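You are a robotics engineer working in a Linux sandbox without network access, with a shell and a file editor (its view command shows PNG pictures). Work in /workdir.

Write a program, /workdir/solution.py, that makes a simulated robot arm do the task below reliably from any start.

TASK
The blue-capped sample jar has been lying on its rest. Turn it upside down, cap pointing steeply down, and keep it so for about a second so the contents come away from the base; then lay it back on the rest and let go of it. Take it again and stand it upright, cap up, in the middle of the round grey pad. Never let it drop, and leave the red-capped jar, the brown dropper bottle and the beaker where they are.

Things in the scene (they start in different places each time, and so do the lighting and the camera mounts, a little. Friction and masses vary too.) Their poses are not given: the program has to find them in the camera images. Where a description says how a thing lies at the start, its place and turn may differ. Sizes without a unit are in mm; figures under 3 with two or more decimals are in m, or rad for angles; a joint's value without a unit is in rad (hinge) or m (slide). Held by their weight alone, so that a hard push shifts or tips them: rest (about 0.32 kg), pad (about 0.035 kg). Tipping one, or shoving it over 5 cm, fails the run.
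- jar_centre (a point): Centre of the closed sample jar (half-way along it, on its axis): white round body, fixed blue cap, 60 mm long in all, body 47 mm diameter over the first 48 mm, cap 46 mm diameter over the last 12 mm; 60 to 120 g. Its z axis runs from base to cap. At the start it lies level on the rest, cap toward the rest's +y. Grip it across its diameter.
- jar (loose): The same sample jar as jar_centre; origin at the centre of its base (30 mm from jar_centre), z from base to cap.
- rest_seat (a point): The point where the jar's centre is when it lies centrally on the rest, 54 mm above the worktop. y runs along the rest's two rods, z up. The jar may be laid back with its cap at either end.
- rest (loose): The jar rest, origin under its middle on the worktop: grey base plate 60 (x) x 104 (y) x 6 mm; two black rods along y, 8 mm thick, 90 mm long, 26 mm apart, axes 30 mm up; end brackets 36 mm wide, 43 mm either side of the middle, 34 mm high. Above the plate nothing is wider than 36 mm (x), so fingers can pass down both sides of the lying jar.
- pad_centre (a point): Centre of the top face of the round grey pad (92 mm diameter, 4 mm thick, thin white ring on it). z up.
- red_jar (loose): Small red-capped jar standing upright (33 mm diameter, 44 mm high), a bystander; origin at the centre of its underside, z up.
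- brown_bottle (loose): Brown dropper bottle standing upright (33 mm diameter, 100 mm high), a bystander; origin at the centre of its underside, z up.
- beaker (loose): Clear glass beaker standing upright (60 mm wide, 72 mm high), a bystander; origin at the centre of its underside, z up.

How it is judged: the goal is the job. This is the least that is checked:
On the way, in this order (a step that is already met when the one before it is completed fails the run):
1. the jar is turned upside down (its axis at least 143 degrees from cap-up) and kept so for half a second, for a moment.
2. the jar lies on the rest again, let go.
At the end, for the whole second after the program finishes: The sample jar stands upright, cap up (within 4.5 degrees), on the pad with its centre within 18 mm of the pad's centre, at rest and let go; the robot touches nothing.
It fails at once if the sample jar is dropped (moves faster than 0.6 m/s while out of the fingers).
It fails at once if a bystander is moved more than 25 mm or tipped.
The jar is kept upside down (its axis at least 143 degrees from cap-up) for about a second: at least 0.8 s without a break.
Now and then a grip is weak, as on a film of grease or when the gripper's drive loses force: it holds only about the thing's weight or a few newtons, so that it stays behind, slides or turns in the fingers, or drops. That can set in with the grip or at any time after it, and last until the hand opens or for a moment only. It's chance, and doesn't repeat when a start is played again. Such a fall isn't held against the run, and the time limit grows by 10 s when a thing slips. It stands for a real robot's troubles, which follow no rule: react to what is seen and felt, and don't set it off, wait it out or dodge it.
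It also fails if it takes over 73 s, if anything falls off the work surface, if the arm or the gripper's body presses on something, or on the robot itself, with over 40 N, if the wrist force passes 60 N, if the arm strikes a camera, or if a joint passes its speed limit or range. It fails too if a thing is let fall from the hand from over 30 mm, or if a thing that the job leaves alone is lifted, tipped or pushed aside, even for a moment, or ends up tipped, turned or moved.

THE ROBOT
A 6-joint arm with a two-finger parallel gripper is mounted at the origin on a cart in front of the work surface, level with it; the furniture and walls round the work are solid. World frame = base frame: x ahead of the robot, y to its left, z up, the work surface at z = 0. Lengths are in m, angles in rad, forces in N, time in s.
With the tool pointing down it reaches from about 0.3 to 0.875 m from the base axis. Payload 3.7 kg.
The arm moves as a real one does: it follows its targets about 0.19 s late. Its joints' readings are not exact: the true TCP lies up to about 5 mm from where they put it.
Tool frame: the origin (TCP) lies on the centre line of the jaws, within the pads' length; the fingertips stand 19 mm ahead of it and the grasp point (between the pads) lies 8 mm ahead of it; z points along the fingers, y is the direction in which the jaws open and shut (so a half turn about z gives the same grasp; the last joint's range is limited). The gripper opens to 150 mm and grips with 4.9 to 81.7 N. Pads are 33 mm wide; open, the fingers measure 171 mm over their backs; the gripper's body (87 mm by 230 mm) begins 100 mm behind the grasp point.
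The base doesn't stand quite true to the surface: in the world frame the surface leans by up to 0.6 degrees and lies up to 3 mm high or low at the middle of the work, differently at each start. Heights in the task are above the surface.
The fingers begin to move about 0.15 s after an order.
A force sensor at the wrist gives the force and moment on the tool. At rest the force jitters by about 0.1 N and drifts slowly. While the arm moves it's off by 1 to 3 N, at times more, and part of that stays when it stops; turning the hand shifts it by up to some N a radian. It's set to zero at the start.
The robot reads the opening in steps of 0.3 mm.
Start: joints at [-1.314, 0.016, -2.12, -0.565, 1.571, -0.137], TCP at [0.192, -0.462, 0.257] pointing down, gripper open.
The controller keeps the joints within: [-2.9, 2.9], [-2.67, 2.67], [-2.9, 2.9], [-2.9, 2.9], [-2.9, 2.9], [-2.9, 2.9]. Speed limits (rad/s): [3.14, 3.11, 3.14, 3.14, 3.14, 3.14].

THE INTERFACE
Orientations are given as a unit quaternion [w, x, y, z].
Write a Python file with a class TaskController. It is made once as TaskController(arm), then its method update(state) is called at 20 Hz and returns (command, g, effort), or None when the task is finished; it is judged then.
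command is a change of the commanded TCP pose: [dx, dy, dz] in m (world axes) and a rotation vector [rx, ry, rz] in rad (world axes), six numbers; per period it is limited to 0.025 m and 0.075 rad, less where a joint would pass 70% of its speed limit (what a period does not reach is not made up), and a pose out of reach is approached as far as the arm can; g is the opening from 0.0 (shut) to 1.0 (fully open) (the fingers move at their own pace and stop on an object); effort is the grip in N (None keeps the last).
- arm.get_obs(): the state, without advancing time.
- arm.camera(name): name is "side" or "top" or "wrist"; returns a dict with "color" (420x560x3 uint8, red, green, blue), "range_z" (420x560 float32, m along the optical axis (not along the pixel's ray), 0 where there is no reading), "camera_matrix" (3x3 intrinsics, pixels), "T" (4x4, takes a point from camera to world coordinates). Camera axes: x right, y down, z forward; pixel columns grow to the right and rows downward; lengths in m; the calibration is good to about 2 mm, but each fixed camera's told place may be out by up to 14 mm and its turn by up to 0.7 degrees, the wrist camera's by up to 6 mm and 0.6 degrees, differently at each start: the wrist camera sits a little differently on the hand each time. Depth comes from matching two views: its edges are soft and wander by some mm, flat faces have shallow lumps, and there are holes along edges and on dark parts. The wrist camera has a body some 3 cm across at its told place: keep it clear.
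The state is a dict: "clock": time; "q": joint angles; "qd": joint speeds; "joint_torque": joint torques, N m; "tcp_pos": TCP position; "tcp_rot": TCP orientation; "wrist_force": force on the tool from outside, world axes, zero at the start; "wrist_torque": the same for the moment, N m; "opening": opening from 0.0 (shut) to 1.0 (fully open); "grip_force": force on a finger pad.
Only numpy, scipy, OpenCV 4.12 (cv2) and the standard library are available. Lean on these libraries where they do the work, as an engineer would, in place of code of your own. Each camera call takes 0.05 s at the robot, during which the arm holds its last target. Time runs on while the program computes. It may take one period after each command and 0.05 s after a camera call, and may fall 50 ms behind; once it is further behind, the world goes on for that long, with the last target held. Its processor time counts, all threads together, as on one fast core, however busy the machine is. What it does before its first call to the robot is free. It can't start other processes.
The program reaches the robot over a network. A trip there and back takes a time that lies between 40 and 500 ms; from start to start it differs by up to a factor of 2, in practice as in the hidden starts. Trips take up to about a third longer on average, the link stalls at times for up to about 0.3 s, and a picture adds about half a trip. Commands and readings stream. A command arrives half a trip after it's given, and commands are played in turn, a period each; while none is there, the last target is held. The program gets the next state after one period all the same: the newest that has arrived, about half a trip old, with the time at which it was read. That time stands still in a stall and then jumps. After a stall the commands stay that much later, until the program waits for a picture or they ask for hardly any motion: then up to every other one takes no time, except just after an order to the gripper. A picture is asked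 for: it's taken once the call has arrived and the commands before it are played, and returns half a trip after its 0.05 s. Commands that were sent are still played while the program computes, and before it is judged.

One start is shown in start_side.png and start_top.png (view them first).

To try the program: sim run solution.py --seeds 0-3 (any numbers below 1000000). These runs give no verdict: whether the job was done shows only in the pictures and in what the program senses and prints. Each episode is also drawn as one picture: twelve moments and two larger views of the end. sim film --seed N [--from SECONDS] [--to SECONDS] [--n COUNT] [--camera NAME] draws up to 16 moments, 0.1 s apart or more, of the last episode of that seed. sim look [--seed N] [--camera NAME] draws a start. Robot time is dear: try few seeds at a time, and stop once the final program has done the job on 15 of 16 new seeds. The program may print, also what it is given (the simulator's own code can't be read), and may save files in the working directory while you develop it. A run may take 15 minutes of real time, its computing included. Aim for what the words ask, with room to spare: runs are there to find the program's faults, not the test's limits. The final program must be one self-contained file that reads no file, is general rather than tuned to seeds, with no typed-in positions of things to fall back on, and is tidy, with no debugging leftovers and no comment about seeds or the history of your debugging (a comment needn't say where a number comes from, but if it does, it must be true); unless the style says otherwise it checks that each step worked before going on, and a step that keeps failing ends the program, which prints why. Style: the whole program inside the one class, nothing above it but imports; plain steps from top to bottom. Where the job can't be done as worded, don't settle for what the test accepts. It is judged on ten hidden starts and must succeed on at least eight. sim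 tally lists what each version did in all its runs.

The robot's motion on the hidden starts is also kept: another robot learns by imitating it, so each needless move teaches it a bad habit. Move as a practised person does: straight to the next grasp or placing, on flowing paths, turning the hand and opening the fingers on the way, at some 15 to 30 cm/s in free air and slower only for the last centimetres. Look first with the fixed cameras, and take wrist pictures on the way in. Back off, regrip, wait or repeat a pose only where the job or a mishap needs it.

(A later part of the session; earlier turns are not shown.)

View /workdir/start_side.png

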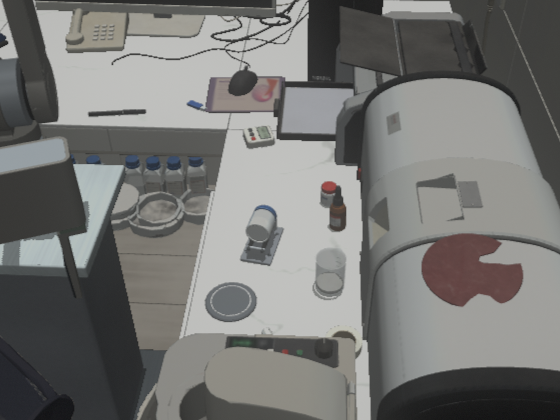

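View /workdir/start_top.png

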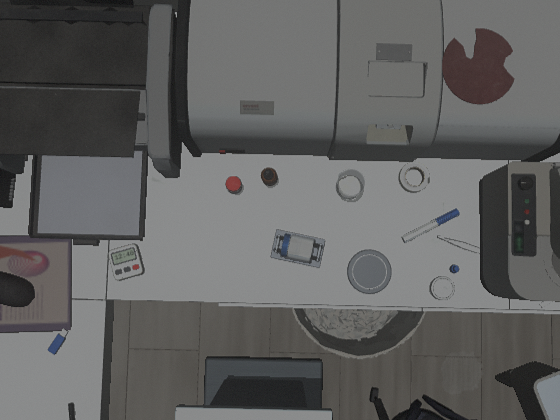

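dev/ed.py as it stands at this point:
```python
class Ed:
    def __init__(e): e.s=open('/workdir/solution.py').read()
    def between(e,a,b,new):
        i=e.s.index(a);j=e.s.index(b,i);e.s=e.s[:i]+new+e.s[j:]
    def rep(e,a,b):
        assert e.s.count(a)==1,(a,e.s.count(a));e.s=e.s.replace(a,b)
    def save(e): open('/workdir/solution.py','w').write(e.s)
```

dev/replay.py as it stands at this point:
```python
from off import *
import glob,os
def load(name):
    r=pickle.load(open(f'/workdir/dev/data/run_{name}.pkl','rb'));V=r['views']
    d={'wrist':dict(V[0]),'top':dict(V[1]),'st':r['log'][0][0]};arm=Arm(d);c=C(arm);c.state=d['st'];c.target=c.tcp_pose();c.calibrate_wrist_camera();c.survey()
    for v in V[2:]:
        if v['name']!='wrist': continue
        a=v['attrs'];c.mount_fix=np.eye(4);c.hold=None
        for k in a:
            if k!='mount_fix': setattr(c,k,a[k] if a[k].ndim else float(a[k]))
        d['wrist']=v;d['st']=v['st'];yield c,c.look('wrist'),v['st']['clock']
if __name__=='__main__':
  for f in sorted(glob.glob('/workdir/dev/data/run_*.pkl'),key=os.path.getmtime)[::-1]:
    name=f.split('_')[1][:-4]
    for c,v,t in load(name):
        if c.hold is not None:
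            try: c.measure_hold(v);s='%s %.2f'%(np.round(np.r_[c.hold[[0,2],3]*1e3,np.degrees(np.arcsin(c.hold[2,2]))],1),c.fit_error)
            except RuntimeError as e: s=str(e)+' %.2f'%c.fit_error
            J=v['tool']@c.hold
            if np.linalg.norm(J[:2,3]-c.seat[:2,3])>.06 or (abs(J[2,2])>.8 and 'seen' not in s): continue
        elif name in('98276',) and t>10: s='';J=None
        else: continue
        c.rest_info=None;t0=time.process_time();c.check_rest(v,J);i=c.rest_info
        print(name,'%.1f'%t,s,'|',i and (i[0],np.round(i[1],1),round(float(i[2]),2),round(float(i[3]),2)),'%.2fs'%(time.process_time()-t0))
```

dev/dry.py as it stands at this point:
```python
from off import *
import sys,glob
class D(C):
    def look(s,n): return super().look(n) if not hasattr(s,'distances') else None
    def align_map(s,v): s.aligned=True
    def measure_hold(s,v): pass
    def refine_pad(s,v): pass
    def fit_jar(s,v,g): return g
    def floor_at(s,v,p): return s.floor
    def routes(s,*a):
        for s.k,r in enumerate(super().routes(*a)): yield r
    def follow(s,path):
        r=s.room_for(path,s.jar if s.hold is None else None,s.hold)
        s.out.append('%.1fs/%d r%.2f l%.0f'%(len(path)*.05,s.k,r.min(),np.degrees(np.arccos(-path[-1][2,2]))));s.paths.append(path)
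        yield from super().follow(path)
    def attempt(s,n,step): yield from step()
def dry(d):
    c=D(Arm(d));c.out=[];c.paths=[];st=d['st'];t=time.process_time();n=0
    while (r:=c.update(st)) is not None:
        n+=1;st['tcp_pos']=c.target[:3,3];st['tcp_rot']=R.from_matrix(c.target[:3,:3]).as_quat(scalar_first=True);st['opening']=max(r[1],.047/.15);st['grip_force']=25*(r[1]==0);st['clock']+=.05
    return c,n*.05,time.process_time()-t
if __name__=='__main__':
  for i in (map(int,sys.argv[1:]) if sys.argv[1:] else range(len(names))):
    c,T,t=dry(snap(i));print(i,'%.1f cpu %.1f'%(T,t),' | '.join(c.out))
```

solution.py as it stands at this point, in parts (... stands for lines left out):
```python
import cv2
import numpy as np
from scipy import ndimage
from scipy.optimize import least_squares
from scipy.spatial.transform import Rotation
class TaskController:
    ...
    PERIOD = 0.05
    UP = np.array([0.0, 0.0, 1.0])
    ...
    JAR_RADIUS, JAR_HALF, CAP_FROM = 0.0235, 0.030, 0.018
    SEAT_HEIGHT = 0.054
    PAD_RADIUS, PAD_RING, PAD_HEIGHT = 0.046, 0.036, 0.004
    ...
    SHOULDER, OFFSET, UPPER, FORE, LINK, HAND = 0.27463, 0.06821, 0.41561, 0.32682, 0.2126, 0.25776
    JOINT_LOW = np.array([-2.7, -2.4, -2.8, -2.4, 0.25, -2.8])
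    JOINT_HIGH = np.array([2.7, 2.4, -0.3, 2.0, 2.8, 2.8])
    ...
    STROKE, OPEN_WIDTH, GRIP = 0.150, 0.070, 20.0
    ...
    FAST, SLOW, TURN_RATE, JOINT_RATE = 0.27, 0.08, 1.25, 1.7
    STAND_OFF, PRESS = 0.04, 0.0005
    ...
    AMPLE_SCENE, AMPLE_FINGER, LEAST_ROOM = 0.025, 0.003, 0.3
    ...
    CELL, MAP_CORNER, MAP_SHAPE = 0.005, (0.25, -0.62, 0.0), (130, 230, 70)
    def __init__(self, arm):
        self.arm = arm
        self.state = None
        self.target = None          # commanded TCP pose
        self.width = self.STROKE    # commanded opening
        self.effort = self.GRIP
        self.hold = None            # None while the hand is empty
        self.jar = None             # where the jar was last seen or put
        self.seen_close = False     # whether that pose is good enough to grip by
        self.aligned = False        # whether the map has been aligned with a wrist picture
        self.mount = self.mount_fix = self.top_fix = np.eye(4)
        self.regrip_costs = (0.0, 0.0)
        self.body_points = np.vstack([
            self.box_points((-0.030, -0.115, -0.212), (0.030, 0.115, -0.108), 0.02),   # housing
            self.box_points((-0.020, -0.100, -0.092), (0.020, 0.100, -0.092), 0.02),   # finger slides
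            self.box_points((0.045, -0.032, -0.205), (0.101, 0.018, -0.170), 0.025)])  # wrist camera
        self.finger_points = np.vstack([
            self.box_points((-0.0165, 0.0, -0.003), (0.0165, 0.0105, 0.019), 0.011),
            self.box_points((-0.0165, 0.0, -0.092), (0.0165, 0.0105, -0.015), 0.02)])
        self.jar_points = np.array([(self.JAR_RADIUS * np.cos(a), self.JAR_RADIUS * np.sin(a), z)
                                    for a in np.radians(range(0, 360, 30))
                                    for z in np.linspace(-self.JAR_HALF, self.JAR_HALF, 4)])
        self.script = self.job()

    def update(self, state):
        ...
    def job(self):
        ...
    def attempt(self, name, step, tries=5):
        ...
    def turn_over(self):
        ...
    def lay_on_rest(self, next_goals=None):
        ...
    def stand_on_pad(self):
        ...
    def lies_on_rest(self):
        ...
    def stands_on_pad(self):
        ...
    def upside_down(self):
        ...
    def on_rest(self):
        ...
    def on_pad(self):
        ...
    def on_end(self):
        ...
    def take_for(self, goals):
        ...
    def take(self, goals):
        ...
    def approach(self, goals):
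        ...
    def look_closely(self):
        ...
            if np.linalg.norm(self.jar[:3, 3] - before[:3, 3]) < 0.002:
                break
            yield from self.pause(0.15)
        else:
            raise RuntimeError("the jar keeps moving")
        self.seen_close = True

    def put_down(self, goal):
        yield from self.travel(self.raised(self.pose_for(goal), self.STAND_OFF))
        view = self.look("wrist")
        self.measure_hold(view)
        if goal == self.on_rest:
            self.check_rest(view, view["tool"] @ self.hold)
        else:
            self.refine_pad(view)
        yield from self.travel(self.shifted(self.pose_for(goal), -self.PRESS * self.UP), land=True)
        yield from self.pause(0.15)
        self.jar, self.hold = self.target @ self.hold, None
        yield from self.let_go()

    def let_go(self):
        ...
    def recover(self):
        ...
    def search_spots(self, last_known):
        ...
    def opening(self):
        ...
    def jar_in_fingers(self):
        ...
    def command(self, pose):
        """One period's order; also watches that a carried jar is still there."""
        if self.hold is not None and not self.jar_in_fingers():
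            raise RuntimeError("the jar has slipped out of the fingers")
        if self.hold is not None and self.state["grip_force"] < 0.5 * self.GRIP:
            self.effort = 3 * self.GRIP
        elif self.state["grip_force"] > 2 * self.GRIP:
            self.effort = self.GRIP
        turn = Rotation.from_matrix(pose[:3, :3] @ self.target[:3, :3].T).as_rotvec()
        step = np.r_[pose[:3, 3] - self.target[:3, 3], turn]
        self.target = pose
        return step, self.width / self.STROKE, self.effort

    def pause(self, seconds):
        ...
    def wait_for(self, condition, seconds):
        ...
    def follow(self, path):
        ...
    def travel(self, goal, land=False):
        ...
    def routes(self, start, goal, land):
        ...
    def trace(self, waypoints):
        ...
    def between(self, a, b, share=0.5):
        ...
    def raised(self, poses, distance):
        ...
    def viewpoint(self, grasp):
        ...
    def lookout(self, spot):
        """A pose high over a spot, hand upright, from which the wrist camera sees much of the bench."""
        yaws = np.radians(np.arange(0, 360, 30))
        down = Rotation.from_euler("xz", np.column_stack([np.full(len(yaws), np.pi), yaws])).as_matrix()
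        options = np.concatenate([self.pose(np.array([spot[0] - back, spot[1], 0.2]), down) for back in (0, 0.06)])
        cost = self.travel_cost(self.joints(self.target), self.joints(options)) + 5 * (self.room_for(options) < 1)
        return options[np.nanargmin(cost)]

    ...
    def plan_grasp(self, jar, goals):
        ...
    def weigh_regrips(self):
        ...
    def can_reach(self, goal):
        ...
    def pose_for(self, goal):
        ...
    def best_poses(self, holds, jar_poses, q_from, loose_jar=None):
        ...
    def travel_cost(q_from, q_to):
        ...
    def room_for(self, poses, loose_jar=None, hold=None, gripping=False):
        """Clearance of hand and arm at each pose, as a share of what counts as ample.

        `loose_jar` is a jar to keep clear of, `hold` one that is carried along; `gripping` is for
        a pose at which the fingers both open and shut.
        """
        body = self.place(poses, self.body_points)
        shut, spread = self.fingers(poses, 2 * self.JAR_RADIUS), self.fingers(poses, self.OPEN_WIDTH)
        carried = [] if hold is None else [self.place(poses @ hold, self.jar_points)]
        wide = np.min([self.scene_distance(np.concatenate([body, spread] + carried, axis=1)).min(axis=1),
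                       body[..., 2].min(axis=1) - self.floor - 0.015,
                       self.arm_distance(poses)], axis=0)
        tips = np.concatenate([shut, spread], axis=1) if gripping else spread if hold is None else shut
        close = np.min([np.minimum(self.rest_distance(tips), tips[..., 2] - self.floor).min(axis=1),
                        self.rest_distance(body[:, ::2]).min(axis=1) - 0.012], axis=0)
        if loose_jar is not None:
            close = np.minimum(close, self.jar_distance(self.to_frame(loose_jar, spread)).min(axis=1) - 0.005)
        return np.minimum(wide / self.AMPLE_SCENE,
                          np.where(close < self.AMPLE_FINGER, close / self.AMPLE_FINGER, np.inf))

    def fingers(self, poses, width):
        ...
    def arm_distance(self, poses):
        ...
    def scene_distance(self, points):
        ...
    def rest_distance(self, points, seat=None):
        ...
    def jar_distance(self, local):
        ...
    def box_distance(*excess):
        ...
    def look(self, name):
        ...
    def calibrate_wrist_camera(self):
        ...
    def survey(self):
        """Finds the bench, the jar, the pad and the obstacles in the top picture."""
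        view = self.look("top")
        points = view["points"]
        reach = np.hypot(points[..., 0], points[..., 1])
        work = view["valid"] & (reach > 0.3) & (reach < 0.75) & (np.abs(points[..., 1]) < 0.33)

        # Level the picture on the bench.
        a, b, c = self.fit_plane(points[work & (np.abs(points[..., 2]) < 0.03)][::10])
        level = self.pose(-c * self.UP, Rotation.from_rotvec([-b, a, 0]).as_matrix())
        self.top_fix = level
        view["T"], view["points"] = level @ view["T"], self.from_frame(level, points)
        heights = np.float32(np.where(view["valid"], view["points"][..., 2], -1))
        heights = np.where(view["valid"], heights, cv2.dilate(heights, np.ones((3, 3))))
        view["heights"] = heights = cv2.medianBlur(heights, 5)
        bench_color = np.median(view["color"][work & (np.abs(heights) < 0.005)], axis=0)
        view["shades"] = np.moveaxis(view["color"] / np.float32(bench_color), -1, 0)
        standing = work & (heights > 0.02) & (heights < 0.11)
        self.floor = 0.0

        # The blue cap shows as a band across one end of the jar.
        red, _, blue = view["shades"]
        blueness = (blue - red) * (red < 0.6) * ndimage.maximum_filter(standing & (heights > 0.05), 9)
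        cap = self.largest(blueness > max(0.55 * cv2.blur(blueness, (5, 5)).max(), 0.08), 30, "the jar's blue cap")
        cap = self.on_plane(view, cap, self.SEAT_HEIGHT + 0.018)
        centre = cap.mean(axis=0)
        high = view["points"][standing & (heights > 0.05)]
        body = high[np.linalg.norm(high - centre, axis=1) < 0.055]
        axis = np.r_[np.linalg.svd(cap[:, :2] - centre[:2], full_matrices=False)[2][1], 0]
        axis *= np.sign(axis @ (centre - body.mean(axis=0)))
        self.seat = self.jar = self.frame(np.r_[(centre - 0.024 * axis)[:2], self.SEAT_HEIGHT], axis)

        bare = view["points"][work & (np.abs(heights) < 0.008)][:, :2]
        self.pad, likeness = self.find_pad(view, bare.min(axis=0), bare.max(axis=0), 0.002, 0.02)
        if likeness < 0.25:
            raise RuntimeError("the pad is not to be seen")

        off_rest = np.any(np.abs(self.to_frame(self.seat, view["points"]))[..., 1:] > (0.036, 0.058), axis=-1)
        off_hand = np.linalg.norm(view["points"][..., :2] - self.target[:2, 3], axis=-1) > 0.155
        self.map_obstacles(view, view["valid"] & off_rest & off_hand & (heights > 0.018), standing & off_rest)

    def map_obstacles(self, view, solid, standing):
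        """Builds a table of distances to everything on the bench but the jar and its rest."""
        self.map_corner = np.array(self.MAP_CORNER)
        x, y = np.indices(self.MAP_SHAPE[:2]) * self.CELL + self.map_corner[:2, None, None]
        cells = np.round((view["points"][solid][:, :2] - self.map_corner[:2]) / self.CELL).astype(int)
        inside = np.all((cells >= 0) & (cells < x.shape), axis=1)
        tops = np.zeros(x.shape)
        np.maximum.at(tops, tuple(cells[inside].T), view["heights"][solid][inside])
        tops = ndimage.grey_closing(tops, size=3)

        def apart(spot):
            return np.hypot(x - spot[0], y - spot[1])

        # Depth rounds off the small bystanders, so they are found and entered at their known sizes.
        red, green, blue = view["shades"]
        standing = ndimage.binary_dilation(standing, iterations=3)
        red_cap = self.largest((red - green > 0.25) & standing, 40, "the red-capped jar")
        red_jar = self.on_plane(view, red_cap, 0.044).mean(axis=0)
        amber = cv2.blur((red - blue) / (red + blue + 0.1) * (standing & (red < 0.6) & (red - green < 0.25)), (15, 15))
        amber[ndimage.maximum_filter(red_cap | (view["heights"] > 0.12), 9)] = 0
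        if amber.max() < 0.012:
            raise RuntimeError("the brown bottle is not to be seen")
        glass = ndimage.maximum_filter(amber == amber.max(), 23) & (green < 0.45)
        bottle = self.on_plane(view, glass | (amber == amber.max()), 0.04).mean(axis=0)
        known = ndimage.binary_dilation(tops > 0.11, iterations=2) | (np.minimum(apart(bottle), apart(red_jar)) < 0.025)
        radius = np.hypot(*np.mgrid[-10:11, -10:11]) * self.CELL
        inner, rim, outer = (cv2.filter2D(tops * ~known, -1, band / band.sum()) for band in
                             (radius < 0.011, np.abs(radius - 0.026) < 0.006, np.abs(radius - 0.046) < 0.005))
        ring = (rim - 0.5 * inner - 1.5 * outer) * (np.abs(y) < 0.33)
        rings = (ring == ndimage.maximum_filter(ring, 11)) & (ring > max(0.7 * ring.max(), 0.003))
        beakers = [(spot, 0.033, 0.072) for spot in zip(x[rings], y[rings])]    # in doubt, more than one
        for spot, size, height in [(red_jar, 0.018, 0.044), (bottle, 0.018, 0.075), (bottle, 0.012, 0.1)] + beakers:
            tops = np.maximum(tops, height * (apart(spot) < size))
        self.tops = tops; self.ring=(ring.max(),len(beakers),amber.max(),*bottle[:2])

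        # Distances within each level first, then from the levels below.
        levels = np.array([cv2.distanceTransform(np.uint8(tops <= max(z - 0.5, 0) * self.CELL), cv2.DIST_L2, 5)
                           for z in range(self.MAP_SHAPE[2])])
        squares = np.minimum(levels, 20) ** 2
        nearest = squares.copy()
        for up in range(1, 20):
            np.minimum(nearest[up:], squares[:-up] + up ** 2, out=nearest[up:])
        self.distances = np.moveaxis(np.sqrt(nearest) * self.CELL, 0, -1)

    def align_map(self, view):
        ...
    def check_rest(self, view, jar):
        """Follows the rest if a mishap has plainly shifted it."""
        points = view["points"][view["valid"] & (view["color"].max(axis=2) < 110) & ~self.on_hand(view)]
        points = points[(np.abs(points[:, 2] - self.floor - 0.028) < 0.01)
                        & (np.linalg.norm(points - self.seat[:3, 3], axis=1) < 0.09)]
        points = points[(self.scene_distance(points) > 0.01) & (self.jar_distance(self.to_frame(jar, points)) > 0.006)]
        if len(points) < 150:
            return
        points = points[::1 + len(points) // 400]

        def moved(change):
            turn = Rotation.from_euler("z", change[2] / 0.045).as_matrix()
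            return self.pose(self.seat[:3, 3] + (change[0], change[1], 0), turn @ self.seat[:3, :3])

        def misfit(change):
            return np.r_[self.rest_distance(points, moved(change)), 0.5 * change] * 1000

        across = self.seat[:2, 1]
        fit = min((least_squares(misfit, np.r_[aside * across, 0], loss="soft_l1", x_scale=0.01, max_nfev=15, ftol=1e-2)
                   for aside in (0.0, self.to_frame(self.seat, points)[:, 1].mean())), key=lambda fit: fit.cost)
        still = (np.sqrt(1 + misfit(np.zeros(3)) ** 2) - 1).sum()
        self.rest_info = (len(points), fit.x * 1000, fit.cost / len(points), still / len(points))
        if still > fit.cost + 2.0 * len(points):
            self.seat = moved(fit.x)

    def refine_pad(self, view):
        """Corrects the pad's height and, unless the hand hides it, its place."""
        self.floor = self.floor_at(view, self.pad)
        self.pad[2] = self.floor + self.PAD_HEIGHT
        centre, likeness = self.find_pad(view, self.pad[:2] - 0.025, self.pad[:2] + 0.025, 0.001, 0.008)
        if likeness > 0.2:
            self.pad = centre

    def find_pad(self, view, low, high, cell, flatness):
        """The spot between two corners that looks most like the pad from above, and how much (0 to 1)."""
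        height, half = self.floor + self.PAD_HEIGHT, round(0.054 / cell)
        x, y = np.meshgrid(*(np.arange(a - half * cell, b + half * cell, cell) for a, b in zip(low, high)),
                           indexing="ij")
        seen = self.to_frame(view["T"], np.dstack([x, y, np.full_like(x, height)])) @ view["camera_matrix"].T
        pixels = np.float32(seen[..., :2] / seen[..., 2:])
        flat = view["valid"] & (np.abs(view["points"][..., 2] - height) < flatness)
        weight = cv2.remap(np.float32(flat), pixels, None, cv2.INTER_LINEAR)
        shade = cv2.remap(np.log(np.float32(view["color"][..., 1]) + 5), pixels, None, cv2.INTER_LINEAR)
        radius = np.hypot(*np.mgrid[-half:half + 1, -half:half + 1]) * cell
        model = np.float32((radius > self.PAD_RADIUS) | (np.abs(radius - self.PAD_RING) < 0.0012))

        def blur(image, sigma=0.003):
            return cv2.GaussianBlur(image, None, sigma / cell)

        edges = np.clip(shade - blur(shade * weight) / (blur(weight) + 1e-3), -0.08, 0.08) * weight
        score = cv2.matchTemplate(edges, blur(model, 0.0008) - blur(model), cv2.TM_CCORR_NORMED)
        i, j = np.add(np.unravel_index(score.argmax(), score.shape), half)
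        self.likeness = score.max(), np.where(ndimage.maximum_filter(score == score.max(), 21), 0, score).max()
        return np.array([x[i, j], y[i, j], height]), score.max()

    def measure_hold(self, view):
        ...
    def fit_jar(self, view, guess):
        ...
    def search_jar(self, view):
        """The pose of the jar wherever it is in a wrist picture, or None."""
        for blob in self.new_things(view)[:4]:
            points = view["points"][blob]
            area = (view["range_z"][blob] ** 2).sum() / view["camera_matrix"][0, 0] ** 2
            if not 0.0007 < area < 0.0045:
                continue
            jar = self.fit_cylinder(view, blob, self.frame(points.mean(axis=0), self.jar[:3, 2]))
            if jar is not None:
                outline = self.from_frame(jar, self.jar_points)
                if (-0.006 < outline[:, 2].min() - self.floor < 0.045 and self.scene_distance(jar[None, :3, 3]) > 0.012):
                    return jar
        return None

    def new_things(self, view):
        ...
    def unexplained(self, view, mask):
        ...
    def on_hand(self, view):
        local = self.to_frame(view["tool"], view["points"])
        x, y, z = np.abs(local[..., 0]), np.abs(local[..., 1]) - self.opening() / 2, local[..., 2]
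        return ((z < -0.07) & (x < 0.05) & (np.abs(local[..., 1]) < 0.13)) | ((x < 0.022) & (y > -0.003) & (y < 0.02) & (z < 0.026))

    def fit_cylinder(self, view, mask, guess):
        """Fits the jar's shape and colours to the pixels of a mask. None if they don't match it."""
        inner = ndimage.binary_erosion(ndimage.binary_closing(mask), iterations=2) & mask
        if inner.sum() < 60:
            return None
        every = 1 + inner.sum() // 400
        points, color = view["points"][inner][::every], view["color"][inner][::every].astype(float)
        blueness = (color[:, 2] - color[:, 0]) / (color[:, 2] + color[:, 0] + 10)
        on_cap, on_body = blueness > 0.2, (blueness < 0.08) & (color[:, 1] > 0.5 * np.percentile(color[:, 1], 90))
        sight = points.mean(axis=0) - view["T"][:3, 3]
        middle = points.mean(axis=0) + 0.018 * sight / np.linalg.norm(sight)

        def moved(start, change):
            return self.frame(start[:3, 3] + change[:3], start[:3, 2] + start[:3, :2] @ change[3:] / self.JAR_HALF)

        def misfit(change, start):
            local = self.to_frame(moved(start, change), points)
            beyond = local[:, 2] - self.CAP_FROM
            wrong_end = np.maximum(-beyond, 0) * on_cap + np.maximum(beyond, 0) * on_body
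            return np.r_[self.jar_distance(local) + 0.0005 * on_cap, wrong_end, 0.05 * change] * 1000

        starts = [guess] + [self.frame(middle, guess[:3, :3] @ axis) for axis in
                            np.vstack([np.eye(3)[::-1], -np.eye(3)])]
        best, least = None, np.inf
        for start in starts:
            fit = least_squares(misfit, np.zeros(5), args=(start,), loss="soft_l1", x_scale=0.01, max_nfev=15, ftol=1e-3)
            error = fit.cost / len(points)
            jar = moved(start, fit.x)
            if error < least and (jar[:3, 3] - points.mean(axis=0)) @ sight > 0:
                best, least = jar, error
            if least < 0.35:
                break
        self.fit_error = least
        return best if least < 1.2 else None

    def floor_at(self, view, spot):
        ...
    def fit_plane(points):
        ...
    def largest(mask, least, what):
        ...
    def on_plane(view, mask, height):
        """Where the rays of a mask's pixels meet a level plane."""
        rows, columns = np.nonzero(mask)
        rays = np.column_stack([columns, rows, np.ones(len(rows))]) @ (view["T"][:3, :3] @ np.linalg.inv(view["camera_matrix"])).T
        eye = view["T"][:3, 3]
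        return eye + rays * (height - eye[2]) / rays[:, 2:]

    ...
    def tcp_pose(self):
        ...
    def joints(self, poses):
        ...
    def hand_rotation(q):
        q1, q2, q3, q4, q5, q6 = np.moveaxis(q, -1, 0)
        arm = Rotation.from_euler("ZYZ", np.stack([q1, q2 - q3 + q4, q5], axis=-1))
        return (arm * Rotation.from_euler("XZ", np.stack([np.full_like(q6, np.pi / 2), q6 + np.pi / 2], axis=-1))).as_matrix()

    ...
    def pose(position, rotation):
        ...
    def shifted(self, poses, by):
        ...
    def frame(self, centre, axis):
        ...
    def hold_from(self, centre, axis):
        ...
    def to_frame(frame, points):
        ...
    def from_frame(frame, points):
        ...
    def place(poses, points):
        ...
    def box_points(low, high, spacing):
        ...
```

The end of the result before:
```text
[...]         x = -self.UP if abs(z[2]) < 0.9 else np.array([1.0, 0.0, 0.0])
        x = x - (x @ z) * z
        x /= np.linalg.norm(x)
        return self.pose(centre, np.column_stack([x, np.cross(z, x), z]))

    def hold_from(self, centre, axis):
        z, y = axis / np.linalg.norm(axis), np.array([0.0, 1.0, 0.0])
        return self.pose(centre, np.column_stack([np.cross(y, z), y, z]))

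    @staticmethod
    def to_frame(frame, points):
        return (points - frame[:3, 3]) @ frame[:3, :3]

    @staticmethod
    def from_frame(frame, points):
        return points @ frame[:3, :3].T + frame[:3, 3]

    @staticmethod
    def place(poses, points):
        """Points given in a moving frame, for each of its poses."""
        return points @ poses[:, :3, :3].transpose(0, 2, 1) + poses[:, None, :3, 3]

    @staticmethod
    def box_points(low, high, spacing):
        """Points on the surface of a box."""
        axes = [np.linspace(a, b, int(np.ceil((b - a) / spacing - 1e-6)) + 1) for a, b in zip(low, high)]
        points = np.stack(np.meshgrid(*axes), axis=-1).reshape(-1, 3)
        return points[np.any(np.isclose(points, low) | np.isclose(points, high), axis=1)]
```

```bash
cd /workdir; cp solution.py dev/solution_debug.py; cat > dev/p10.py <<'E'
from ed import *
import re
e=Ed()
for k in ("self.tops = tops;","self.rest_info =","self.likeness =","self.fit_error ="):
    e.s,n=re.subn(r"^ +"+re.escape(k)+r".*\n","",e.s,flags=re.M);assert n==1,k
e.between("        self.target = None ","        self.body_points",'''        self.target = None                  # commanded TCP pose
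        self.width, self.effort = self.STROKE, self.GRIP
        self.hold = None                    # None while the hand is empty
        self.jar = None                     # where the jar was last seen or put
        self.seen_close = False             # whether that pose is good enough to grip by
        self.seat = None                    # the jar's pose when it lies on the rest
        self.pad = None                     # centre of the pad's top
        self.floor = 0.0                    # height of the bench where the hand is working
        self.map_corner = np.array(self.MAP_CORNER)
        self.distances = None               # the obstacle map
        self.aligned = False                # whether the map has been aligned with a wrist picture
        self.mount = np.eye(4)              # the wrist camera in the tool frame
        self.mount_fix, self.top_fix = np.eye(4), np.eye(4)    # corrections to the cameras' told poses
        self.regrip_costs = (0.0, 0.0)      # for laying the jar back as it was, or end for end
''')
e.rep("        self.map_corner = np.array(self.MAP_CORNER)\n        x, y","        x, y")
e.rep("(heights < 0.11)\n        self.floor = 0.0\n","(heights < 0.11)\n")
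e.rep("self.pad[:2] - 0.025, self.pad[:2] + 0.025","self.pad[:2] - 0.035, self.pad[:2] + 0.035")
e.rep("also watches that a carried jar is still there.","watches that a carried jar is still there, and squeezes if the grip fades.")
e.rep('''        return ((z < -0.07) & (x < 0.05) & (np.abs(local[..., 1]) < 0.13)) | ((x < 0.022) & (y > -0.003) & (y < 0.02) & (z < 0.026))''',
'''        housing = (x < 0.05) & (np.abs(local[..., 1]) < 0.13) & (z < -0.07)
        fingers = (x < 0.022) & (y > -0.003) & (y < 0.02) & (z < 0.026)
        return housing | fingers''')
e.rep('''                if (-0.006 < outline[:, 2].min() - self.floor < 0.045 and self.scene_distance(jar[None, :3, 3]) > 0.012):
''','''                supported = -0.006 < outline[:, 2].min() - self.floor < 0.045
                if supported and self.scene_distance(jar[None, :3, 3])[0] > 0.012:
''')
e.rep('''        rays = np.column_stack([columns, rows, np.ones(len(rows))]) @ (view["T"][:3, :3] @ np.linalg.inv(view["camera_matrix"])).T
''','''        pixels = np.column_stack([columns, rows, np.ones(len(rows))])
        rays = pixels @ (view["T"][:3, :3] @ np.linalg.inv(view["camera_matrix"])).T
''')
e.rep('''        return (arm * Rotation.from_euler("XZ", np.stack([np.full_like(q6, np.pi / 2), q6 + np.pi / 2], axis=-1))).as_matrix()''',
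'''        flange = Rotation.from_euler("XZ", np.stack([np.full_like(q6, np.pi / 2), q6 + np.pi / 2], axis=-1))
        return (arm * flange).as_matrix()''')
e.rep("options[np.nanargmin(cost)]","options[np.argmin(np.nan_to_num(cost, nan=np.inf))]")
e.rep('''        options = np.concatenate([self.pose(np.array([spot[0] - back, spot[1], 0.2]), down) for back in (0, 0.06)])''',
'''        options = np.concatenate([self.pose(np.array([spot[0] - back, spot[1], 0.2]), down)
                                  for back in (0, 0.06, -0.06, 0.12)])''')
e.rep('''    def put_down(self, goal):
''','''    def put_down(self, goal):
        """Carries the jar to just over the goal, measures hold and goal, sets it down and lets go."""
''')
e.save()
E
python3 dev/p10.py; awk 'length>120{print FILENAME":"FNR}' solution.py; sed -n 318,680p solution.py
```

```text
solution.py:817
        best, best_room = None, -np.inf
        for waypoints in self.routes(self.target, goal, land):
            path = self.trace(waypoints)
            if path is None:
                continue
            # A cramped start or end is no fault of the route, which need only not make it worse.
            room = self.room_for(path[::2], loose_jar, self.hold)
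            jar_room = np.full(len(room), np.inf)
            if self.hold is not None:
                outline = self.place(path[::2] @ self.hold, self.jar_points)
                jar_room = np.minimum(self.rest_distance(outline), outline[..., 2] - self.floor).min(axis=1) / 0.01
            for end, pose in zip(ends, (self.target, goal)):
                close_by = np.linalg.norm(path[::2] - pose, axis=1) @ (0.05, 0.05, 0.05, 1.0) < 0.03
                room[close_by & (room > end - 0.1)] = jar_room[close_by] = np.inf
            room = np.minimum(room, jar_room)
            if room.min() > best_room:
                best, best_room = path, room.min()
            if best_room >= wanted:
                break
        if best_room < 0.6 * self.LEAST_ROOM:
            raise RuntimeError("there is no clear path")
        yield from self.follow(best)

    def routes(self, start, goal, land):
        """Lists of (pose, speed), the most direct first."""
        at_jar = self.hold is None and np.linalg.norm(start[:3, 3] - self.jar[:3, 3]) < 0.03
        distance = np.linalg.norm(goal[:3, 3] - start[:3, 3])
        if self.hold is None and distance < (0.008 if land else 0.07):
            yield [(goal, self.SLOW)]
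        lift = self.STAND_OFF * at_jar
        if self.hold is not None and not land:
            # A held jar, perhaps one that has slid, first rises to where it can turn clear of the rest.
            lift = min(self.floor + self.SEAT_HEIGHT + self.STAND_OFF - (start @ self.hold)[2, 3], 0.06)
        leave = [(self.raised(start, lift), 0.15)] if lift > 0.008 else []
        arrive = [(goal, self.FAST)]
        if land:
            arrive = [(self.raised(goal, 0.7 * self.STAND_OFF), self.FAST), (goal, self.SLOW)]
        yield leave + arrive
        first, last = (leave[0][0] if leave else start), arrive[0][0]
        for back, rise in ((0.02, 0), (0, 0.03), (0.04, 0), (-0.04, 0), (0.04, 0.04), (-0.06, 0.04), (0, 0.08),
                           (0.08, 0.04), (0.07, 0.09), (0, 0.15), (0.1, 0.15)):
            for shares in ((0.5,), (0.25, 0.75), (0.0, 1.0)):
                vias = [self.shifted(self.between(first, last, s), (-back, 0, rise)) for s in shares]
                yield leave + [(via, self.FAST) for via in vias] + arrive

    def trace(self, waypoints):
        """One pose per period through the waypoints, with corners rounded and speeds eased.

        The position runs on straight lines and the hand turns as the joints would turn it, which
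        keeps the last joint within its range. Returns None if the arm cannot follow.
        """
        poses = np.array([self.target] + [pose for pose, _ in waypoints])
        q = self.joints(poses)
        if np.isnan(q).any():
            return None
        turns = Rotation.from_matrix(poses[1:, :3, :3] @ poses[:-1, :3, :3].transpose(0, 2, 1)).magnitude()
        legs = np.max([np.linalg.norm(np.diff(poses[:, :3, 3], axis=0), axis=1) / [v for _, v in waypoints],
                       turns / self.TURN_RATE,
                       np.abs(np.diff(q, axis=0)).max(axis=1) / self.JOINT_RATE], axis=0) + 1e-3
        window = np.hanning(11)
        for _ in range(4):
            knots = np.r_[0, np.cumsum(legs)]
            times = np.arange(-3, knots[-1] / self.PERIOD + 5) * self.PERIOD
            track = np.column_stack([np.interp(times, knots, column)
                                     for column in np.column_stack([poses[:, :3, 3], q]).T])
            track = ndimage.convolve1d(track, window / window.sum(), axis=0, mode="nearest")
            path = self.pose(track[:, :3], self.hand_rotation(track[:, 3:]))
            steps = np.abs(np.diff(self.joints(path), axis=0))
            if np.isnan(steps).any():
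                return None
            turn = Rotation.from_matrix(path[1:, :3, :3] @ path[:-1, :3, :3].transpose(0, 2, 1)).magnitude()
            haste = max(steps.max() / 0.1, turn.max() / 0.072)
            if haste <= 1:
                return path
            legs *= 1.03 * haste
        return None

    def between(self, a, b, share=0.5):
        q = np.nan_to_num(self.joints(np.array([a, b])))
        rotation = self.hand_rotation((1 - share) * q[0] + share * q[1])
        return self.pose((1 - share) * a[:3, 3] + share * b[:3, 3], rotation)

    def raised(self, poses, distance):
        """Poses lifted in the plane of the pads, so that open fingers slide past the jar."""
        jaws = poses[..., :3, 1]
        way = self.UP - jaws * jaws[..., 2:]
        return self.shifted(poses, distance * way / np.linalg.norm(way, axis=-1, keepdims=True))

    def viewpoint(self, grasp):
        """A pose on the way in to a grasp; at first with room for the error of the top camera."""
        if self.aligned:
            pose, enough = self.raised(grasp, self.STAND_OFF), 0.5
        else:
            pose, enough = self.shifted(self.raised(grasp, 0.06), -0.04 * grasp[:3, 2]), 1.5
        options = np.array([self.shifted(pose, (-back, 0, rise)) for back, rise in
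                            ((0, 0), (0, 0.02), (0.02, 0.01), (0.02, 0.03), (0.04, 0.03), (0.06, 0.05))])
        return options[np.argmax(np.minimum(self.room_for(options, self.jar), enough))]

    def lookout(self, spot):
        """A pose high over a spot, hand upright, from which the wrist camera sees much of the bench."""
        yaws = np.radians(np.arange(0, 360, 30))
        down = Rotation.from_euler("xz", np.column_stack([np.full(len(yaws), np.pi), yaws])).as_matrix()
        options = np.concatenate([self.pose(np.array([spot[0] - back, spot[1], 0.2]), down)
                                  for back in (0, 0.06, -0.06, 0.12)])
        cost = self.travel_cost(self.joints(self.target), self.joints(options)) + 5 * (self.room_for(options) < 1)
        return options[np.argmin(np.nan_to_num(cost, nan=np.inf))]

    # ------------------------------------------------------------------ choosing holds and poses

    def plan_grasp(self, jar, goals):
        """The hand pose and hold that best serve the goals in turn, and their cost."""
        slants = {self.upside_down: range(-10, 51, 5), self.on_rest: range(-60, 61, 10),
                  self.on_pad: range(-65, -19, 5)}[goals[0]]
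        holds, cost = [], []
        for slant in np.radians(slants):
            for side in (1, -1):
                for depth in (0.006, 0.012):
                    axis = np.array([side * np.cos(slant), 0.0, np.sin(slant)])
                    toward_cap = 0.004 if goals[0] == self.on_pad else 0.0
                    holds.append(self.hold_from(depth * self.UP - toward_cap * axis, axis))
                    cost.append(1.0 * (depth > 0.01) + 1.5 * (side > 0))
        holds, cost = np.array(holds), np.array(cost)
        grasps, q, more = self.best_poses(holds, [(jar, 0.0)], self.joints(self.target), jar)
        pick_cost = cost + more
        cost = pick_cost.copy()
        for goal in goals:
            _, q, more = self.best_poses(holds, goal(), q)
            cost += more
        best = np.argmin(cost if np.isfinite(cost).any() else pick_cost)
        return grasps[best], holds[best], cost[best]

    def weigh_regrips(self):
        """Works out how awkward the second grip would be with the cap laid back at either end."""
        costs = np.minimum([self.plan_grasp(jar, [self.on_pad])[2] for jar, _ in self.on_rest()], 50.0)
        self.regrip_costs = costs - costs.min() + (0.0, 2.0)    # swapping ends takes an extra half turn

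    def can_reach(self, goal):
        return self.best_poses(self.hold[None], goal(), self.joints(self.target))[2][0] < np.inf

    def pose_for(self, goal):
        poses, _, cost = self.best_poses(self.hold[None], goal(), self.joints(self.target))
        if cost[0] == np.inf:
            raise RuntimeError("there is no room for the hand where the jar should go")
        return poses[0]

    def best_poses(self, holds, jar_poses, q_from, loose_jar=None):
        """For each hold, the best hand pose that has the jar in one of the poses, spun any way
        about its axis. Returns the poses, their joint angles and their costs (inf if none fits)."""
        spins = self.pose(np.zeros(3), Rotation.from_euler("z", np.radians(np.arange(0, 360, 5))[:, None]).as_matrix())
        jars = np.concatenate([pose @ spins for pose, _ in jar_poses])
        poses = jars[None] @ np.linalg.inv(holds)[:, None]
        q = self.joints(poses)
        lean = np.arccos(np.clip(-poses[..., 2, 2], -1, 1))
        cost = (np.repeat([cost for _, cost in jar_poses], len(spins))
                + self.travel_cost(np.reshape(q_from, (-1, 1, 6)), q)
                + 1.0 * lean ** 4 + 6.0 * poses[..., 2, 1] ** 2)
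        cost[np.isnan(cost) | (lean > 1.65) | (np.abs(poses[..., 2, 1]) > 0.65)] = np.inf
        # Clearance is dear to work out, so only the poses that could still win get it.
        rows, checked = np.arange(len(holds)), np.isinf(cost)
        while not checked[rows, cost.argmin(axis=1)].all():
            open_rows = np.flatnonzero(~checked[rows, cost.argmin(axis=1)])
            columns = np.argsort(np.where(checked, np.inf, cost)[open_rows], axis=1)[:, :4]
            i, j = np.repeat(open_rows, 4), columns.ravel()
            i, j = i[~checked[i, j]], j[~checked[i, j]]
            room = self.room_for(poses[i, j], loose_jar, gripping=True)
            cost[i, j] += np.where(room < self.LEAST_ROOM, np.inf, 12 * np.maximum(1 - room, 0) ** 2)
            checked[i, j] = True
        best = cost.argmin(axis=1)
        return poses[rows, best], q[rows, best], cost[rows, best]

    @staticmethod
    def travel_cost(q_from, q_to):
        return 0.6 * np.linalg.norm(q_to - q_from, axis=-1)

    def room_for(self, poses, loose_jar=None, hold=None, gripping=False):
        """Clearance of hand and arm at each pose, as a share of what counts as ample.

        `loose_jar` is a jar to keep clear of, `hold` one that is carried along; `gripping` is for
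        a pose at which the fingers both open and shut.
        """
        body = self.place(poses, self.body_points)
        shut, spread = self.fingers(poses, 2 * self.JAR_RADIUS), self.fingers(poses, self.OPEN_WIDTH)
        carried = [] if hold is None else [self.place(poses @ hold, self.jar_points)]
        wide = np.min([self.scene_distance(np.concatenate([body, spread] + carried, axis=1)).min(axis=1),
                       body[..., 2].min(axis=1) - self.floor - 0.015,
                       self.arm_distance(poses)], axis=0)
        tips = np.concatenate([shut, spread], axis=1) if gripping else spread if hold is None else shut
        close = np.min([np.minimum(self.rest_distance(tips), tips[..., 2] - self.floor).min(axis=1),
                        self.rest_distance(body[:, ::2]).min(axis=1) - 0.012], axis=0)
        if loose_jar is not None:
            close = np.minimum(close, self.jar_distance(self.to_frame(loose_jar, spread)).min(axis=1) - 0.005)
        return np.minimum(wide / self.AMPLE_SCENE,
                          np.where(close < self.AMPLE_FINGER, close / self.AMPLE_FINGER, np.inf))

    def fingers(self, poses, width):
        one = self.finger_points + (0, width / 2, 0)
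        return self.place(poses, np.vstack([one, one * (1, -1, 1)]))

    def arm_distance(self, poses):
        """Clearance of the wrist and the link behind it from the scene and from the arm's own base."""
        q = self.joints(poses)
        pitch = q[:, 1] - q[:, 2] + q[:, 3]
        link = np.column_stack([np.cos(q[:, 0]) * np.sin(pitch), np.sin(q[:, 0]) * np.sin(pitch), np.cos(pitch)])
        wrist = poses[:, :3, 3] - self.HAND * poses[:, :3, 2]
        across = np.column_stack([np.sin(q[:, 0]), -np.cos(q[:, 0]), np.zeros(len(q))])
        centres = np.stack([wrist - 0.05 * poses[:, :3, 2]]
                           + [wrist - share * self.LINK * link for share in (0, 0.25, 0.5, 0.75)]
                           + [wrist - self.LINK * link + out * across for out in (0, 0.055, 0.11)], axis=1)
        centres = np.nan_to_num(centres)
        gaps = np.minimum(self.scene_distance(centres), centres[..., 2])
        gaps = np.minimum(gaps, np.linalg.norm(centres[..., :2], axis=-1) - 0.08)
        return gaps.min(axis=1) - 0.048

    def scene_distance(self, points):
        cells = np.moveaxis((points - self.map_corner) / self.CELL, -1, 0)
        return ndimage.map_coordinates(self.distances, cells, order=1, mode="nearest")

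    def rest_distance(self, points, seat=None):
        local = self.to_frame(self.seat if seat is None else seat, points)
        depth, across, along = local[..., 0], np.abs(local[..., 1]), np.abs(local[..., 2])
        rods = np.sqrt((depth - 0.024) ** 2 + (across - 0.013) ** 2 + np.maximum(along - 0.045, 0) ** 2) - 0.004
        brackets = self.box_distance(0.020 - depth, across - 0.018, np.abs(along - 0.043) - 0.004)
        plate = self.box_distance(0.048 - depth, across - 0.030, along - 0.052)
        return np.minimum(rods, np.minimum(brackets, plate))

    def jar_distance(self, local):
        """Signed distance from the jar of points given in its own frame."""
        return self.box_distance(np.hypot(local[..., 0], local[..., 1]) - self.JAR_RADIUS,
                                 np.abs(local[..., 2]) - self.JAR_HALF)

    @staticmethod
    def box_distance(*excess):
        """Signed distance from a box, given how far points lie outside it along each axis."""
        return np.sqrt(sum(np.maximum(e, 0) ** 2 for e in excess)) + np.minimum(np.maximum.reduce(excess), 0)

    # ------------------------------------------------------------------ seeing

    def look(self, name):
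        """Takes a picture and adds its points in the world frame."""
        view = dict(self.arm.camera(name))
        self.state = self.arm.get_obs()
        view["T"] = view["T"] @ self.mount_fix if name == "wrist" else self.top_fix @ view["T"]
        depth, k = view["range_z"], view["camera_matrix"]
        rows, columns = np.indices(depth.shape, dtype=np.float32)
        rays = np.dstack([(columns - k[0, 2]) / k[0, 0], (rows - k[1, 2]) / k[1, 1], np.ones_like(depth)])
        view["points"] = self.from_frame(view["T"], rays * depth[..., None])
        view["valid"] = depth > 0
        view["tool"] = view["T"] @ np.linalg.inv(self.mount) if name == "wrist" else self.tcp_pose()
        return view

    def calibrate_wrist_camera(self):
        """Corrects the wrist camera's told place by where it sees the gripper's own parts."""
        view = self.look("wrist")
        told = np.linalg.inv(self.tcp_pose()) @ view["T"]
        solid = ndimage.binary_erosion(view["valid"] & (view["range_z"] < 0.26))
        x, y, z = self.to_frame(self.tcp_pose(), view["points"][solid]).T
        housing = (z < -0.085) & (np.abs(y) < 0.05)
        fingers = (z > -0.04) & (z < 0) & (np.abs(y) < 0.1) & (np.abs(x) < 0.03)
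        if housing.sum() < 500 or min((fingers & (y < 0)).sum(), (fingers & (y > 0)).sum()) < 100:
            raise RuntimeError("the wrist camera does not see the fingers")
        faces = fingers & (np.abs(x - np.median(x[fingers])) < 0.009)
        error = np.array([np.percentile(x[fingers], 90) - 0.0158,
                          (np.median(y[faces & (y < 0)]) + np.median(y[faces & (y > 0)])) / 2,
                          np.percentile(z[housing], 99) + 0.1123])
        self.mount = self.shifted(told, -error)
        self.mount_fix = np.linalg.inv(told) @ self.mount

    def survey(self):
        """Finds the bench, the jar, the pad and the obstacles in the top picture."""
        view = self.look("top")
        points = view["points"]
        reach = np.hypot(points[..., 0], points[..., 1])
        work = view["valid"] & (reach > 0.3) & (reach < 0.75) & (np.abs(points[..., 1]) < 0.33)

        # Level the picture on the bench.
        a, b, c = self.fit_plane(points[work & (np.abs(points[..., 2]) < 0.03)][::10])
        level = self.pose(-c * self.UP, Rotation.from_rotvec([-b, a, 0]).as_matrix())
        self.top_fix = level
        view["T"], view["points"] = level @ view["T"], self.from_frame(level, points)
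        heights = np.float32(np.where(view["valid"], view["points"][..., 2], -1))
        heights = np.where(view["valid"], heights, cv2.dilate(heights, np.ones((3, 3))))
        view["heights"] = heights = cv2.medianBlur(heights, 5)
        bench_color = np.median(view["color"][work & (np.abs(heights) < 0.005)], axis=0)
        view["shades"] = np.moveaxis(view["color"] / np.float32(bench_color), -1, 0)
        standing = work & (heights > 0.02) & (heights < 0.11)

        # The blue cap shows as a band across one end of the jar.
        red, _, blue = view["shades"]
        blueness = (blue - red) * (red < 0.6) * ndimage.maximum_filter(standing & (heights > 0.05), 9)
        cap = self.largest(blueness > max(0.55 * cv2.blur(blueness, (5, 5)).max(), 0.08), 30, "the jar's blue cap")
        cap = self.on_plane(view, cap, self.SEAT_HEIGHT + 0.018)
        centre = cap.mean(axis=0)
        high = view["points"][standing & (heights > 0.05)]
        body = high[np.linalg.norm(high - centre, axis=1) < 0.055]
        axis = np.r_[np.linalg.svd(cap[:, :2] - centre[:2], full_matrices=False)[2][1], 0]
        axis *= np.sign(axis @ (centre - body.mean(axis=0)))
        self.seat = self.jar = self.frame(np.r_[(centre - 0.024 * axis)[:2], self.SEAT_HEIGHT], axis)

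        bare = view["points"][work & (np.abs(heights) < 0.008)][:, :2]
        self.pad, likeness = self.find_pad(view, bare.min(axis=0), bare.max(axis=0), 0.002, 0.02)
        if likeness < 0.25:
            raise RuntimeError("the pad is not to be seen")

        off_rest = np.any(np.abs(self.to_frame(self.seat, view["points"]))[..., 1:] > (0.036, 0.058), axis=-1)
        off_hand = np.linalg.norm(view["points"][..., :2] - self.target[:2, 3], axis=-1) > 0.155
        self.map_obstacles(view, view["valid"] & off_rest & off_hand & (heights > 0.018), standing & off_rest)

    def map_obstacles(self, view, solid, standing):
        """Builds a table of distances to everything on the bench but the jar and its rest."""
        x, y = np.indices(self.MAP_SHAPE[:2]) * self.CELL + self.map_corner[:2, None, None]
        cells = np.round((view["points"][solid][:, :2] - self.map_corner[:2]) / self.CELL).astype(int)
        inside = np.all((cells >= 0) & (cells < x.shape), axis=1)
        tops = np.zeros(x.shape)
        np.maximum.at(tops, tuple(cells[inside].T), view["heights"][solid][inside])
        tops = ndimage.grey_closing(tops, size=3)

        def apart(spot):
            return np.hypot(x - spot[0], y - spot[1])

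        # Depth rounds off the small bystanders, so they are found and entered at their known sizes.
        red, green, blue = view["shades"]
        standing = ndimage.binary_dilation(standing, iterations=3)
        red_cap = self.largest((red - green > 0.25) & standing, 40, "the red-capped jar")
        red_jar = self.on_plane(view, red_cap, 0.044).mean(axis=0)
        amber = cv2.blur((red - blue) / (red + blue + 0.1) * (standing & (red < 0.6) & (red - green < 0.25)), (15, 15))
        amber[ndimage.maximum_filter(red_cap | (view["heights"] > 0.12), 9)] = 0
        if amber.max() < 0.012:
            raise RuntimeError("the brown bottle is not to be seen")
        glass = ndimage.maximum_filter(amber == amber.max(), 23) & (green < 0.45)
        bottle = self.on_plane(view, glass | (amber == amber.max()), 0.04).mean(axis=0)
        known = ndimage.binary_dilation(tops > 0.11, iterations=2) | (np.minimum(apart(bottle), apart(red_jar)) < 0.025)
        radius = np.hypot(*np.mgrid[-10:11, -10:11]) * self.CELL
        inner, rim, outer = (cv2.filter2D(tops * ~known, -1, band / band.sum()) for band in
                             (radius < 0.011, np.abs(radius - 0.026) < 0.006, np.abs(radius - 0.046) < 0.005))
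        ring = (rim - 0.5 * inner - 1.5 * outer) * (np.abs(y) < 0.33)
        rings = (ring == ndimage.maximum_filter(ring, 11)) & (ring > max(0.7 * ring.max(), 0.003))
        beakers = [(spot, 0.033, 0.072) for spot in zip(x[rings], y[rings])]    # in doubt, more than one
        for spot, size, height in [(red_jar, 0.018, 0.044), (bottle, 0.018, 0.075), (bottle, 0.012, 0.1)] + beakers:
            tops = np.maximum(tops, height * (apart(spot) < size))

        # Distances within each level first, then from the levels below.
        levels = np.array([cv2.distanceTransform(np.uint8(tops <= max(z - 0.5, 0) * self.CELL), cv2.DIST_L2, 5)
                           for z in range(self.MAP_SHAPE[2])])
        squares = np.minimum(levels, 20) ** 2
        nearest = squares.copy()
        for up in range(1, 20):
            np.minimum(nearest[up:], squares[:-up] + up ** 2, out=nearest[up:])
        self.distances = np.moveaxis(np.sqrt(nearest) * self.CELL, 0, -1)

    def align_map(self, view):
        """Measures the jar on its rest from close by, and shifts all else by the top camera's error."""
        self.floor = self.floor_at(view, self.seat[:3, 3])
        points = view["points"]
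        near = (view["valid"] & (np.linalg.norm(points - self.seat[:3, 3], axis=-1) < 0.075)
                & (points[..., 2] > self.floor + 0.04) & ~self.on_hand(view))
        jar = self.fit_cylinder(view, self.largest(near, 150, "the jar"), self.seat)
        if jar is None:
            raise RuntimeError("the jar is not clearly seen")
        jar = self.frame(np.r_[jar[:2, 3], self.floor + self.SEAT_HEIGHT], jar[:3, 2] * (1, 1, 0))
        error = jar[:3, 3] - self.seat[:3, 3]
        self.map_corner, self.pad = self.map_corner + error, self.pad + error
        self.top_fix = self.shifted(self.top_fix, error)
        self.seat = self.jar = jar
```

```bash
cd /workdir; sed -n 817p solution.py; export OMP_NUM_THREADS=1 OPENBLAS_NUM_THREADS=1; sed -i "s/    def refine_pad(s,v): pass/    def refine_pad(s,v): pass\n    def check_rest(s,v,j): pass/; s/        r=s.room_for(path/        r=s.room_for(path/" dev/dry.py; python3 dev/dry.py > /tmp/dry.txt; grep -c Done /tmp/dry.txt; grep -v Done /tmp/dry.txt| awk '{m=9;for(i=1;i<=NF;i++) if($i~/^r/){v=substr($i,2)+0; if(v<m)m=v}; if(m<0.6||$2>16.3||NF<10) print}'; cd dev; cat > j.py <<'E'
from replay import *
for f in sorted(glob.glob('/workdir/dev/data/run_*.pkl')):
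    c,v,t=next(load(f.split('_')[1][:-4]));s0=c.seat;c.align_map(v);true=c.seat;worst=0;bad=0
    for a in np.radians(range(0,360,45)):
        c.floor=0.;c.seat=c.frame(np.r_[true[:2,3]+.028*np.array([np.cos(a),np.sin(a)]),.054],s0[:3,2])
        try: c.align_map(v);worst=max(worst,np.linalg.norm(c.seat[:3,3]-true[:3,3]),np.linalg.norm(c.seat[:3,2]-true[:3,2])*.03)
        except RuntimeError: bad+=1
    print('%.1f/%d'%(worst*1e3,bad),end=' ')
E
python3 j.py
```

```text
            fit = least_squares(misfit, np.zeros(5), args=(start,), loss="soft_l1", x_scale=0.01, max_nfev=15, ftol=1e-3)
0
0.7/0 0.2/0 0.5/0 0.3/0 0.3/0 0.3/0 0.2/0 0.3/0 0.3/0 0.5/0 0.5/0 0.2/0 0.3/0 0.7/0 0.4/0 0.2/0 0.2/0 0.2/0 0.6/0 0.5/0 0.2/0 
Traceback (most recent call last):
  File "/workdir/dev/dry.py", line 25, in <module>
    c,T,t=dry(snap(i));print(i,'%.1f cpu %.1f'%(T,t),' | '.join(c.out))
          ~~~^^^^^^^^^
  File "/workdir/dev/dry.py", line 20, in dry
    while (r:=c.update(st)) is not None:
              ~~~~~~~~^^^^
  File "/workdir/solution.py", line 76, in update
    return next(self.script, None)
  File "/workdir/solution.py", line 83, in job
    self.calibrate_wrist_camera()
    ~~~~~~~~~~~~~~~~~~~~~~~~~~~^^
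  File "/workdir/solution.py", line 571, in calibrate_wrist_camera
    told = np.linalg.inv(self.tcp_pose()) @ view["T"]
                                            ~~~~^^^^^
TypeError: 'NoneType' object is not subscriptable
```

```bash
cd /workdir; python3 - <<'E'
import sys;sys.path.insert(0,'dev')
from ed import *
e=Ed()
e.rep('''loss="soft_l1", x_scale=0.01, max_nfev=15, ftol=1e-3)''','''
                                loss="soft_l1", x_scale=0.01, max_nfev=15, ftol=1e-3)''')
e.rep("args=(start,), \n","args=(start,),\n")
e.rep("self.target = None                  #","self.target = None                   #") if "self.target = None                  #" in e.s and False else None
e.s=e.s.replace("self.target = None                  # commanded","self.target = None                  # commanded".replace("None ","None  ",0))
e.rep('''            for side in (1, -1):
                for depth in (0.006, 0.012):
''','''            for side in (1, -1):                # with the camera on the base's side (-1) it sees the pad best
                for depth in (0.006, 0.012):    # a shallow grip lets the hand roll further without meeting a rod
''')
e.save()
E
sed -n 44,62p solution.py; export OMP_NUM_THREADS=1 OPENBLAS_NUM_THREADS=1; sed -i "s/not hasattr(s,'distances')/s.distances is None/" dev/dry.py; python3 dev/dry.py > /tmp/dry.txt; grep -c Done /tmp/dry.txt; grep -v Done /tmp/dry.txt| awk '{m=9;for(i=1;i<=NF;i++) if($i~/^r/){v=substr($i,2)+0; if(v<m)m=v}; if(m<0.6||$2>16.3||NF<10) print}'
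```

```text

    def __init__(self, arm):
        self.arm = arm
        self.state = None
        self.target = None                  # commanded TCP pose
        self.width, self.effort = self.STROKE, self.GRIP
        self.hold = None                    # None while the hand is empty
        self.jar = None                     # where the jar was last seen or put
        self.seen_close = False             # whether that pose is good enough to grip by
        self.seat = None                    # the jar's pose when it lies on the rest
        self.pad = None                     # centre of the pad's top
        self.floor = 0.0                    # height of the bench where the hand is working
        self.map_corner = np.array(self.MAP_CORNER)
        self.distances = None               # the obstacle map
        self.aligned = False                # whether the map has been aligned with a wrist picture
        self.mount = np.eye(4)              # the wrist camera in the tool frame
        self.mount_fix, self.top_fix = np.eye(4), np.eye(4)    # corrections to the cameras' told poses
        self.regrip_costs = (0.0, 0.0)      # for laying the jar back as it was, or end for end
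        self.body_points = np.vstack([
0
Traceback (most recent call last):
  File "/workdir/dev/dry.py", line 25, in <module>
    c,T,t=dry(snap(i));print(i,'%.1f cpu %.1f'%(T,t),' | '.join(c.out))
          ~~~^^^^^^^^^
  File "/workdir/dev/dry.py", line 20, in dry
    while (r:=c.update(st)) is not None:
              ~~~~~~~~^^^^
  File "/workdir/solution.py", line 76, in update
    return next(self.script, None)
  File "/workdir/solution.py", line 87, in job
    yield from self.attempt("laying the jar on the rest", self.lay_on_rest)
  File "/workdir/dev/dry.py", line 17, in attempt
    def attempt(s,n,step): yield from step()
                           ^^^^^^^^^^^^^^^^^
  File "/workdir/solution.py", line 120, in lay_on_rest
    yield from self.put_down(self.on_rest)
  File "/workdir/solution.py", line 227, in put_down
    self.check_rest(view, view["tool"] @ self.hold)
                          ~~~~^^^^^^^^
TypeError: 'NoneType' object is not subscriptable
```

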